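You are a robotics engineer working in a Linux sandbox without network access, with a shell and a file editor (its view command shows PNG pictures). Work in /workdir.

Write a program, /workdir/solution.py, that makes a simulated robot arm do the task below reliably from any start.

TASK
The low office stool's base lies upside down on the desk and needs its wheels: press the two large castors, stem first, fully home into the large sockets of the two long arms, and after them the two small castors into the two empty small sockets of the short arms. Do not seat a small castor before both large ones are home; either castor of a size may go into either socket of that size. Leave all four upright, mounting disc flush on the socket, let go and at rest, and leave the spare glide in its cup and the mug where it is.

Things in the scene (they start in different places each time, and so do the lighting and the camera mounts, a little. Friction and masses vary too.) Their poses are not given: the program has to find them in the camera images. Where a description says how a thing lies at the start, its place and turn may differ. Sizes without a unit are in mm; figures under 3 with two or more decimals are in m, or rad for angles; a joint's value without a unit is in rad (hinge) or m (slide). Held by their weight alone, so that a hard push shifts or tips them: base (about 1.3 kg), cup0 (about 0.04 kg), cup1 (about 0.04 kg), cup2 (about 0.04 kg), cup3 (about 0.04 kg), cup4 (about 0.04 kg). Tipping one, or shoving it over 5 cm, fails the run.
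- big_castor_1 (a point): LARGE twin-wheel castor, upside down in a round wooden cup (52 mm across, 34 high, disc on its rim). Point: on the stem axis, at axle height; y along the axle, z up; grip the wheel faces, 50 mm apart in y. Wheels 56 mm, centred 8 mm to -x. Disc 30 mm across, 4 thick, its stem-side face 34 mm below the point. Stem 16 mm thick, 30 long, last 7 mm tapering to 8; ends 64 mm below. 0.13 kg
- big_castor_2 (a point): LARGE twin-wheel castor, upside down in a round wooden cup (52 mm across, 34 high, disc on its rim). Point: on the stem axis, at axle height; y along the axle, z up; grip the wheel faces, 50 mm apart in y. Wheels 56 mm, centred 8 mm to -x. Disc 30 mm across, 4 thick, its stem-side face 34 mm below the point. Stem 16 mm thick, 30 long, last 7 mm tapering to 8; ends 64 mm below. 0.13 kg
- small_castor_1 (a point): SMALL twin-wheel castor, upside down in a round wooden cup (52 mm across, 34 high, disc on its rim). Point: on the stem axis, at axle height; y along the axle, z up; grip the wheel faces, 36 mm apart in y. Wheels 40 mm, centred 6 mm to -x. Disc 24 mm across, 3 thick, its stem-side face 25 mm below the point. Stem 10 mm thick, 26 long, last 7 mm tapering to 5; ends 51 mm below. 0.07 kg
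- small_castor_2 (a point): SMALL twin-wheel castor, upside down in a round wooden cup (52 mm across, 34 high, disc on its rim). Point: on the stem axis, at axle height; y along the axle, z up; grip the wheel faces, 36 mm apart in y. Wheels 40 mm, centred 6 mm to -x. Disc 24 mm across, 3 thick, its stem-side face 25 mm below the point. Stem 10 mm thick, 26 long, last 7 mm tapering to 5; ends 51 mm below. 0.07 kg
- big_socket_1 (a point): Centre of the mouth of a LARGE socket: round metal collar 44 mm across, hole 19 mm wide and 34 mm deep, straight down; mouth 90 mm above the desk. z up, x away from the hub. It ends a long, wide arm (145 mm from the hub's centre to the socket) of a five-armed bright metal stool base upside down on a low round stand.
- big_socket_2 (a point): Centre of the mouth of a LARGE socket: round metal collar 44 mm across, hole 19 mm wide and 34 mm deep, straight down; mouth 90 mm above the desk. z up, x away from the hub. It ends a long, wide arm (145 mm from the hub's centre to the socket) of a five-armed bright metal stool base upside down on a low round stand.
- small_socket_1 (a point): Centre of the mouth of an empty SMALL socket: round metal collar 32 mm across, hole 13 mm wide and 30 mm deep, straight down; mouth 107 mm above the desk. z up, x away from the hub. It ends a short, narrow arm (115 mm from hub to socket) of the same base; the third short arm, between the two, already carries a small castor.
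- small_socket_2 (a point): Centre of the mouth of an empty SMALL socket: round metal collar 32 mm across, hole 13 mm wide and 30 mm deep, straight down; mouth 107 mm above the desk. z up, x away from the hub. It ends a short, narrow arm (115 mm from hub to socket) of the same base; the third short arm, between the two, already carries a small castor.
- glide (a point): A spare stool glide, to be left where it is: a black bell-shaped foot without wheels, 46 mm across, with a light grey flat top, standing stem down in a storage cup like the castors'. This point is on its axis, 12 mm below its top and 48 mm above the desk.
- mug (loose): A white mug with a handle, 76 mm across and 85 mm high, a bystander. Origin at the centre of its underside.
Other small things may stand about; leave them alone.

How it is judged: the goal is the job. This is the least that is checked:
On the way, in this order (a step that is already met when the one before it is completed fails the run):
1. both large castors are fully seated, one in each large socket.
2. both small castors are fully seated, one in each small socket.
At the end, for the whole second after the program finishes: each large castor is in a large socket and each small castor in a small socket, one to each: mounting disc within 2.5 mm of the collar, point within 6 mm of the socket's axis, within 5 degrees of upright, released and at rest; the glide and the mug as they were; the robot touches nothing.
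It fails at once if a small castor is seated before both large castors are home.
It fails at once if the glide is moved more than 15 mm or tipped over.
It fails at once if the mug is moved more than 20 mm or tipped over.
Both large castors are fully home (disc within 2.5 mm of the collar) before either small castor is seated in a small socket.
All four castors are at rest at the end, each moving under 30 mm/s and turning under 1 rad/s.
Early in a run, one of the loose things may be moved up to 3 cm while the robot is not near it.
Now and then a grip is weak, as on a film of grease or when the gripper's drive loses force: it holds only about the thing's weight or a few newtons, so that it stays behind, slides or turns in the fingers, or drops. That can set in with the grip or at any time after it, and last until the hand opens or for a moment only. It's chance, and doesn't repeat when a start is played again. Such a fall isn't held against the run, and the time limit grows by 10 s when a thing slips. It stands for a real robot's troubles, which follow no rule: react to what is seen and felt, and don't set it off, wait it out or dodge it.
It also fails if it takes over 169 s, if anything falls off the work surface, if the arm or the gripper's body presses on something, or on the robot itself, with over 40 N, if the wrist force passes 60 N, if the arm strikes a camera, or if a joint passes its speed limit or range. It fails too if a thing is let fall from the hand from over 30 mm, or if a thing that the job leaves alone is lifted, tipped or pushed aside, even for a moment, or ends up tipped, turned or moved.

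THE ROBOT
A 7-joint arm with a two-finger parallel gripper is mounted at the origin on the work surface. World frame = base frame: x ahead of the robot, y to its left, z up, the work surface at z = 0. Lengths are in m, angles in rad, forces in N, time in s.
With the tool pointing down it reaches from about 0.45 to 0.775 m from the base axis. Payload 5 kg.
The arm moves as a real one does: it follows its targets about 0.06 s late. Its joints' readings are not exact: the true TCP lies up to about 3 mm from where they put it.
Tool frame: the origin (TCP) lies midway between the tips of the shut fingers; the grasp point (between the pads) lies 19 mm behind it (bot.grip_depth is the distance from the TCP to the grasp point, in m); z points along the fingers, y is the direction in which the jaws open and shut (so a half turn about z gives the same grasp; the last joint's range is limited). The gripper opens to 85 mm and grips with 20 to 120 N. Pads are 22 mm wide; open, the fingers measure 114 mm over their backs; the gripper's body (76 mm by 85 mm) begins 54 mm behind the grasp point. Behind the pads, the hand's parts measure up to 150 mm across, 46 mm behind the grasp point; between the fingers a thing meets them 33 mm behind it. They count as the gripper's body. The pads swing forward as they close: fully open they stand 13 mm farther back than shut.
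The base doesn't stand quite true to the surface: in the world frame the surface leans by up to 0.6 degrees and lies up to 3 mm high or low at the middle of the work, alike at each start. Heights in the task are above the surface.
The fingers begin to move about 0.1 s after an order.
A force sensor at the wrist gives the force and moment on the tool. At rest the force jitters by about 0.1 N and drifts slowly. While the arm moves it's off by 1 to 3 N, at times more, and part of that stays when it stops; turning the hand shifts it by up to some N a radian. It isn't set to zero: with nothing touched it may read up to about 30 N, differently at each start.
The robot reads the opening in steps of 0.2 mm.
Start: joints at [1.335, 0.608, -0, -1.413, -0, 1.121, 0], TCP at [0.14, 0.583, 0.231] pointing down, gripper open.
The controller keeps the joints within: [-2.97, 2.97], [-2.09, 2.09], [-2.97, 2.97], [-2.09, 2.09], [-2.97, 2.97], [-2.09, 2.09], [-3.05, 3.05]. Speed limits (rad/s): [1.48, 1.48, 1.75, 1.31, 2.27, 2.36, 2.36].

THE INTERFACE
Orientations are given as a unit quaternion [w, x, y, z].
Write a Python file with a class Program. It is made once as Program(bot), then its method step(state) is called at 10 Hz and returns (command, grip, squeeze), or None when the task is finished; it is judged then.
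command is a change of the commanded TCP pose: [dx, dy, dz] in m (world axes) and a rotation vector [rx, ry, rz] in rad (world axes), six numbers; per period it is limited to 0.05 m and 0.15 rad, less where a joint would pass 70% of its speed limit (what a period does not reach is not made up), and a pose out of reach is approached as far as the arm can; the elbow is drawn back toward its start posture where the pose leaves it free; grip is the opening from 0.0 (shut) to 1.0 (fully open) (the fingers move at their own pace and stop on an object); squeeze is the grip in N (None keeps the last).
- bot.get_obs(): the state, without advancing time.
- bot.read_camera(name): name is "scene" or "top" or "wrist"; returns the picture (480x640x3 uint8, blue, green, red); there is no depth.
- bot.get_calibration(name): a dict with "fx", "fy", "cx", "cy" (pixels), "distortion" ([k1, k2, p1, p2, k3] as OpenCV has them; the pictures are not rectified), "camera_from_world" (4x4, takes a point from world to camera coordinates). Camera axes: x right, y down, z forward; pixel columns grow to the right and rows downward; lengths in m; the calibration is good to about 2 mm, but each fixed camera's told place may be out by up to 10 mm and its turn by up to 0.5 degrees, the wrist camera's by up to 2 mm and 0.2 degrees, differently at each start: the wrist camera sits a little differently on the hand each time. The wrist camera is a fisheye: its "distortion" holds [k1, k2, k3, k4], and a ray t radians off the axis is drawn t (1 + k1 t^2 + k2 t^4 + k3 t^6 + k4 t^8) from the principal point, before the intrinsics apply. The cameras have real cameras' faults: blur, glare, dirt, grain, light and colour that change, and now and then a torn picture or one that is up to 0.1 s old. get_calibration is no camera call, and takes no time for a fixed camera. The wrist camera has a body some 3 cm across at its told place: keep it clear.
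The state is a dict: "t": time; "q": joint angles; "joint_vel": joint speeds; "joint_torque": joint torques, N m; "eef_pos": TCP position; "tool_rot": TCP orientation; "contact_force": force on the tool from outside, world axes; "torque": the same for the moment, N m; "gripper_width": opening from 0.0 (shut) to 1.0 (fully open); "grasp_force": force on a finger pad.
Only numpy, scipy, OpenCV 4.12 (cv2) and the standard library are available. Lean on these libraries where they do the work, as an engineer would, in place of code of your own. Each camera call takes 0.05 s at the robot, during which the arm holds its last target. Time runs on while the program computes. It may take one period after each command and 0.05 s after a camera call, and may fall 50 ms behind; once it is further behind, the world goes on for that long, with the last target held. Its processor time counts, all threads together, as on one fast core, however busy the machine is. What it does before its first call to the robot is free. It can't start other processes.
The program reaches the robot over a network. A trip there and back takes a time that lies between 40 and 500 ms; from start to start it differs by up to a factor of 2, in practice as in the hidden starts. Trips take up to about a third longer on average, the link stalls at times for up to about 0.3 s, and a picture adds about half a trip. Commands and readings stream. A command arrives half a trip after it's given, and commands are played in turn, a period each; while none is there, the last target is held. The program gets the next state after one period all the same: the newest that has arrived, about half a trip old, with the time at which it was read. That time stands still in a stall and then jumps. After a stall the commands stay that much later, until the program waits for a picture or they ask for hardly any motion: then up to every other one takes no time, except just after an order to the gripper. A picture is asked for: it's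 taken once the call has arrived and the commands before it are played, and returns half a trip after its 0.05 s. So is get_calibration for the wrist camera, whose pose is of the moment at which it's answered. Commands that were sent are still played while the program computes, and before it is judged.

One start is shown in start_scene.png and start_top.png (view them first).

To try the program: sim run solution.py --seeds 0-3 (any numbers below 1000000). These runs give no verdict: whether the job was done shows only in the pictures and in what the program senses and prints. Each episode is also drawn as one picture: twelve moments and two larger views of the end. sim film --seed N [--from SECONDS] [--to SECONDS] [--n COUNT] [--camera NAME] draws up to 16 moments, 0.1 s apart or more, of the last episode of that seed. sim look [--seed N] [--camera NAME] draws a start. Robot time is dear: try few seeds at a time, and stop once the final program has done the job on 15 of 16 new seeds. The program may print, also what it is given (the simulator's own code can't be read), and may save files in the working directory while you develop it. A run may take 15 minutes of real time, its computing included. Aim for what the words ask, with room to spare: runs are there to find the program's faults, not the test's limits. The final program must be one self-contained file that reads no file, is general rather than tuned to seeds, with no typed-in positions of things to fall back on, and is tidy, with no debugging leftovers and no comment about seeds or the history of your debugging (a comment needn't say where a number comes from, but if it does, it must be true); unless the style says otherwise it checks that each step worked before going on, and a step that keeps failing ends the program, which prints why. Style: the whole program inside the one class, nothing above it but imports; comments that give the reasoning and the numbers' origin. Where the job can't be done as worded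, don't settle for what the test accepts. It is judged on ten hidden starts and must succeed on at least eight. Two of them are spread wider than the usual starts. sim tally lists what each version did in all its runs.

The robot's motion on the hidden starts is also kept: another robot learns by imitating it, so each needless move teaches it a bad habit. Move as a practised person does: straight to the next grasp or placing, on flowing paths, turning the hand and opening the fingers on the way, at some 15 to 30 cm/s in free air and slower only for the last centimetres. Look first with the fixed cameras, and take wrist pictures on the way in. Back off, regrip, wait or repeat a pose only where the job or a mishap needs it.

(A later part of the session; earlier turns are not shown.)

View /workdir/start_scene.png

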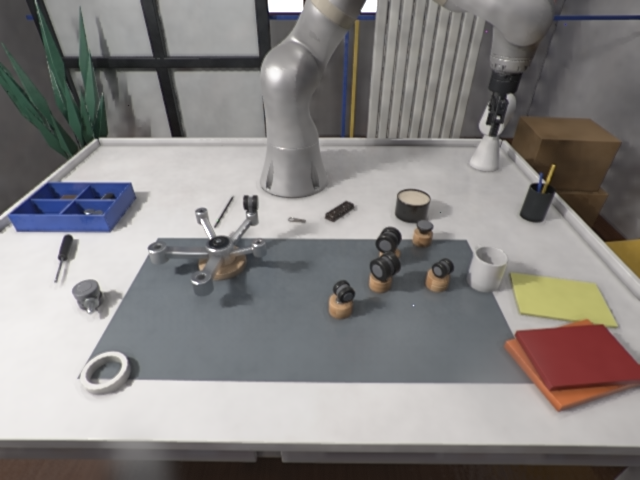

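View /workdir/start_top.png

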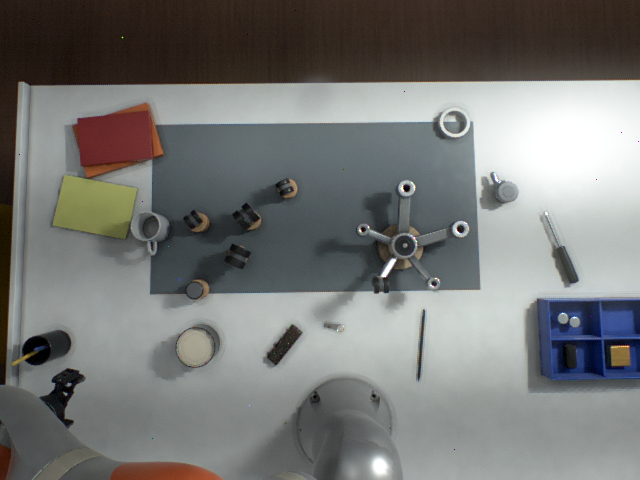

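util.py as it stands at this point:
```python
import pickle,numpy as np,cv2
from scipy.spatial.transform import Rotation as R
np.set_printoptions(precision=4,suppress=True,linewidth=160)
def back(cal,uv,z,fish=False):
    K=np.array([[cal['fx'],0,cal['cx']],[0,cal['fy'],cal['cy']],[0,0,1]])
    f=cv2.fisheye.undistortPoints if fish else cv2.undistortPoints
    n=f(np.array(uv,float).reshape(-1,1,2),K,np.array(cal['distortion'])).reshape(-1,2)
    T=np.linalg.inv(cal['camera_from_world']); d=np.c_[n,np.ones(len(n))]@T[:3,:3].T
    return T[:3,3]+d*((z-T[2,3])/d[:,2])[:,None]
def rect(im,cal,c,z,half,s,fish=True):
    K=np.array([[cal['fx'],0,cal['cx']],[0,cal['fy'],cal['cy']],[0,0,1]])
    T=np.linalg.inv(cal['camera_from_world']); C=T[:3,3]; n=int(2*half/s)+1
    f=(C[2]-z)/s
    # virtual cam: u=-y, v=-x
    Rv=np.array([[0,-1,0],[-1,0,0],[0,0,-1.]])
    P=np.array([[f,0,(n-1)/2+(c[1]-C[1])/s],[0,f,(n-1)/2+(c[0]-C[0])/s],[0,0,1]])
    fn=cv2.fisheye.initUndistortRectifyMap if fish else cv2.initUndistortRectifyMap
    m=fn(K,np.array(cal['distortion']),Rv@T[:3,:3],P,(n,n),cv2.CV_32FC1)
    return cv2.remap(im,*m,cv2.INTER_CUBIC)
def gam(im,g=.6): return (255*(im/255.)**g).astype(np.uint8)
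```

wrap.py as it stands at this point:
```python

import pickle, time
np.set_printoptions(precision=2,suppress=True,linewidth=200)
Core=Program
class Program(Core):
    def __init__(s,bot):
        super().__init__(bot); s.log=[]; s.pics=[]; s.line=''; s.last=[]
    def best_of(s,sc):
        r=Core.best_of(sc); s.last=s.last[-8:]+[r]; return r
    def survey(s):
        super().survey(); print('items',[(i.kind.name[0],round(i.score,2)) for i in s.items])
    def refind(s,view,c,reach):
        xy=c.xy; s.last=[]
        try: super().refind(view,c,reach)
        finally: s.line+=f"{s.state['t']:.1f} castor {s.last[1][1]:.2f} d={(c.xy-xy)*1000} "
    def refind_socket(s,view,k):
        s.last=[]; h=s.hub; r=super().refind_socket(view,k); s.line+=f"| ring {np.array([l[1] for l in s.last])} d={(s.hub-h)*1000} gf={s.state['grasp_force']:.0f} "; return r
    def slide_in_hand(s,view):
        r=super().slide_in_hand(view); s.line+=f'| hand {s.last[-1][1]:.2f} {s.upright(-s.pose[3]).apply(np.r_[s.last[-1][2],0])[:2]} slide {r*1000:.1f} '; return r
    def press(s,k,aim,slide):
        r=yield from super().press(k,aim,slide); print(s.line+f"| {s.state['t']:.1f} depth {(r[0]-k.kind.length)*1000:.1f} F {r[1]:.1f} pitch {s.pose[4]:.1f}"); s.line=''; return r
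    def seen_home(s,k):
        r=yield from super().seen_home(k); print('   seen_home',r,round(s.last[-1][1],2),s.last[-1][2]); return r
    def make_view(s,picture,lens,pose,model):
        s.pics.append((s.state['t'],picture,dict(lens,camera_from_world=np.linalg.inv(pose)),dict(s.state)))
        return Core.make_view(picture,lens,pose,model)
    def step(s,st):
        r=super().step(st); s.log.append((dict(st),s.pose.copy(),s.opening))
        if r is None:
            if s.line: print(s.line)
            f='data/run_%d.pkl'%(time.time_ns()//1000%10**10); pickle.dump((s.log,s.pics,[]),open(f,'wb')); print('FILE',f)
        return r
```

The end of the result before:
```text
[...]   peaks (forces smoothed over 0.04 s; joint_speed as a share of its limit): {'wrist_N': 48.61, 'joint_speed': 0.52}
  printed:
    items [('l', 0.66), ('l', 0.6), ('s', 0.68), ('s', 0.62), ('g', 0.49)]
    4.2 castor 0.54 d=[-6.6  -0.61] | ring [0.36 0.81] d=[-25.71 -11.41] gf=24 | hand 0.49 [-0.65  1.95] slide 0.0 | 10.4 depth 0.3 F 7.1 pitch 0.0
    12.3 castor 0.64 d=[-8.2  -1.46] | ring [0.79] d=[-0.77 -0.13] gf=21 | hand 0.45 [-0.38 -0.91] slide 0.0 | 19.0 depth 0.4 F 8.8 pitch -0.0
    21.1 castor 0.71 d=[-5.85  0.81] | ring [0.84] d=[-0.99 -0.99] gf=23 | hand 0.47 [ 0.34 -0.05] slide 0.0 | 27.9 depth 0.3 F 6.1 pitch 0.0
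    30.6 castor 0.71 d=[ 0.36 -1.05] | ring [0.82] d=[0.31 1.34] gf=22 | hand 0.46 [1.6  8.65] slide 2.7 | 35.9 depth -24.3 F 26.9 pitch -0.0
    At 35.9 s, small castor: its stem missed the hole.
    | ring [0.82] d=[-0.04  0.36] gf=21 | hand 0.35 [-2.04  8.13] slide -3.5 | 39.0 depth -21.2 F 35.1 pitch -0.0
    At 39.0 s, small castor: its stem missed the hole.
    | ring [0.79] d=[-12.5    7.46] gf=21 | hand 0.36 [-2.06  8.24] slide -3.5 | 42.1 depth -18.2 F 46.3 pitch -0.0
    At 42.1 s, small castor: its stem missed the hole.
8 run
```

```bash
cd /workdir; sed -i "s/        if r is None:/        if st['t']>75: r=None; print('DEV TIMEOUT')\n        if r is None:/" wrap.py; sim film --seed 37 --from 30.4 --to 36.4 --n 12 --camera wrist; sim film --seed 31 --from 38 --to 46 --n 4 --camera wrist; python3 -c "
from util import *
log,pics,_=pickle.load(open('data/r34.pkl','rb'))
cv2.imwrite('m.png',np.hstack([cv2.resize(p[1][140:360,210:430],None,fx=2.4,fy=2.4,interpolation=cv2.INTER_CUBIC) for p in pics[2:5]]))"
```

View /workdir/m.png

```text
picture: /workdir/pics/part_1_37.png
picture: /workdir/pics/part_2_31.png
```

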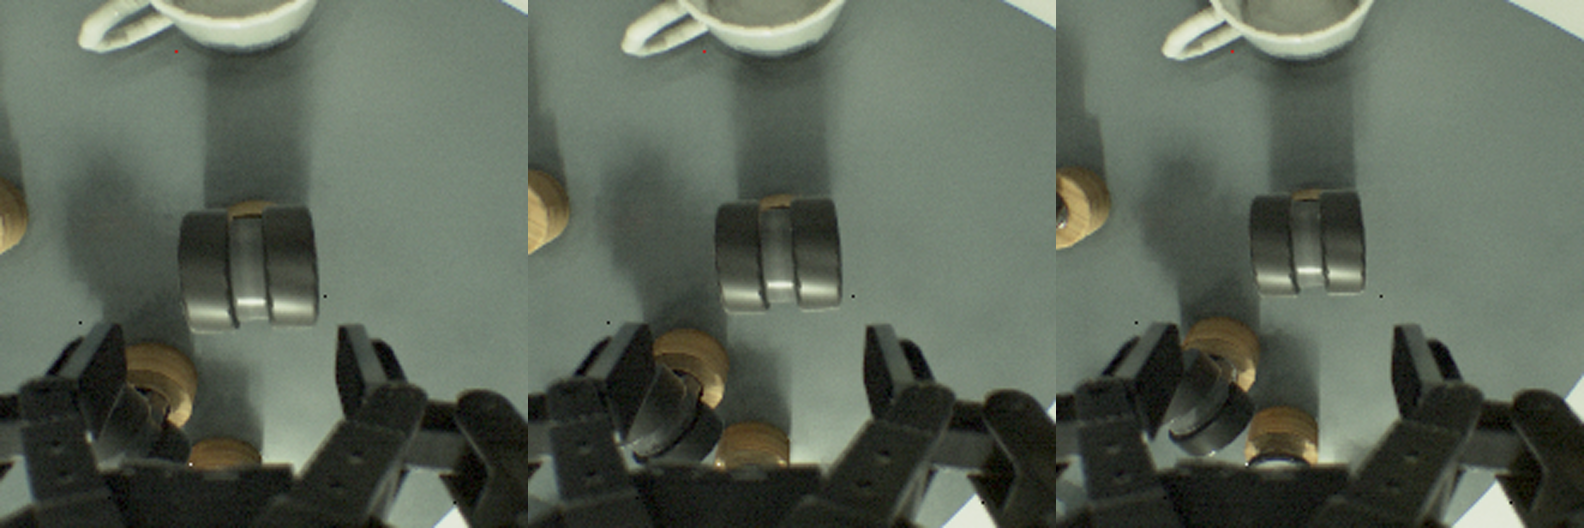

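View /workdir/pics/part_1_37.png

View /workdir/pics/part_2_31.png

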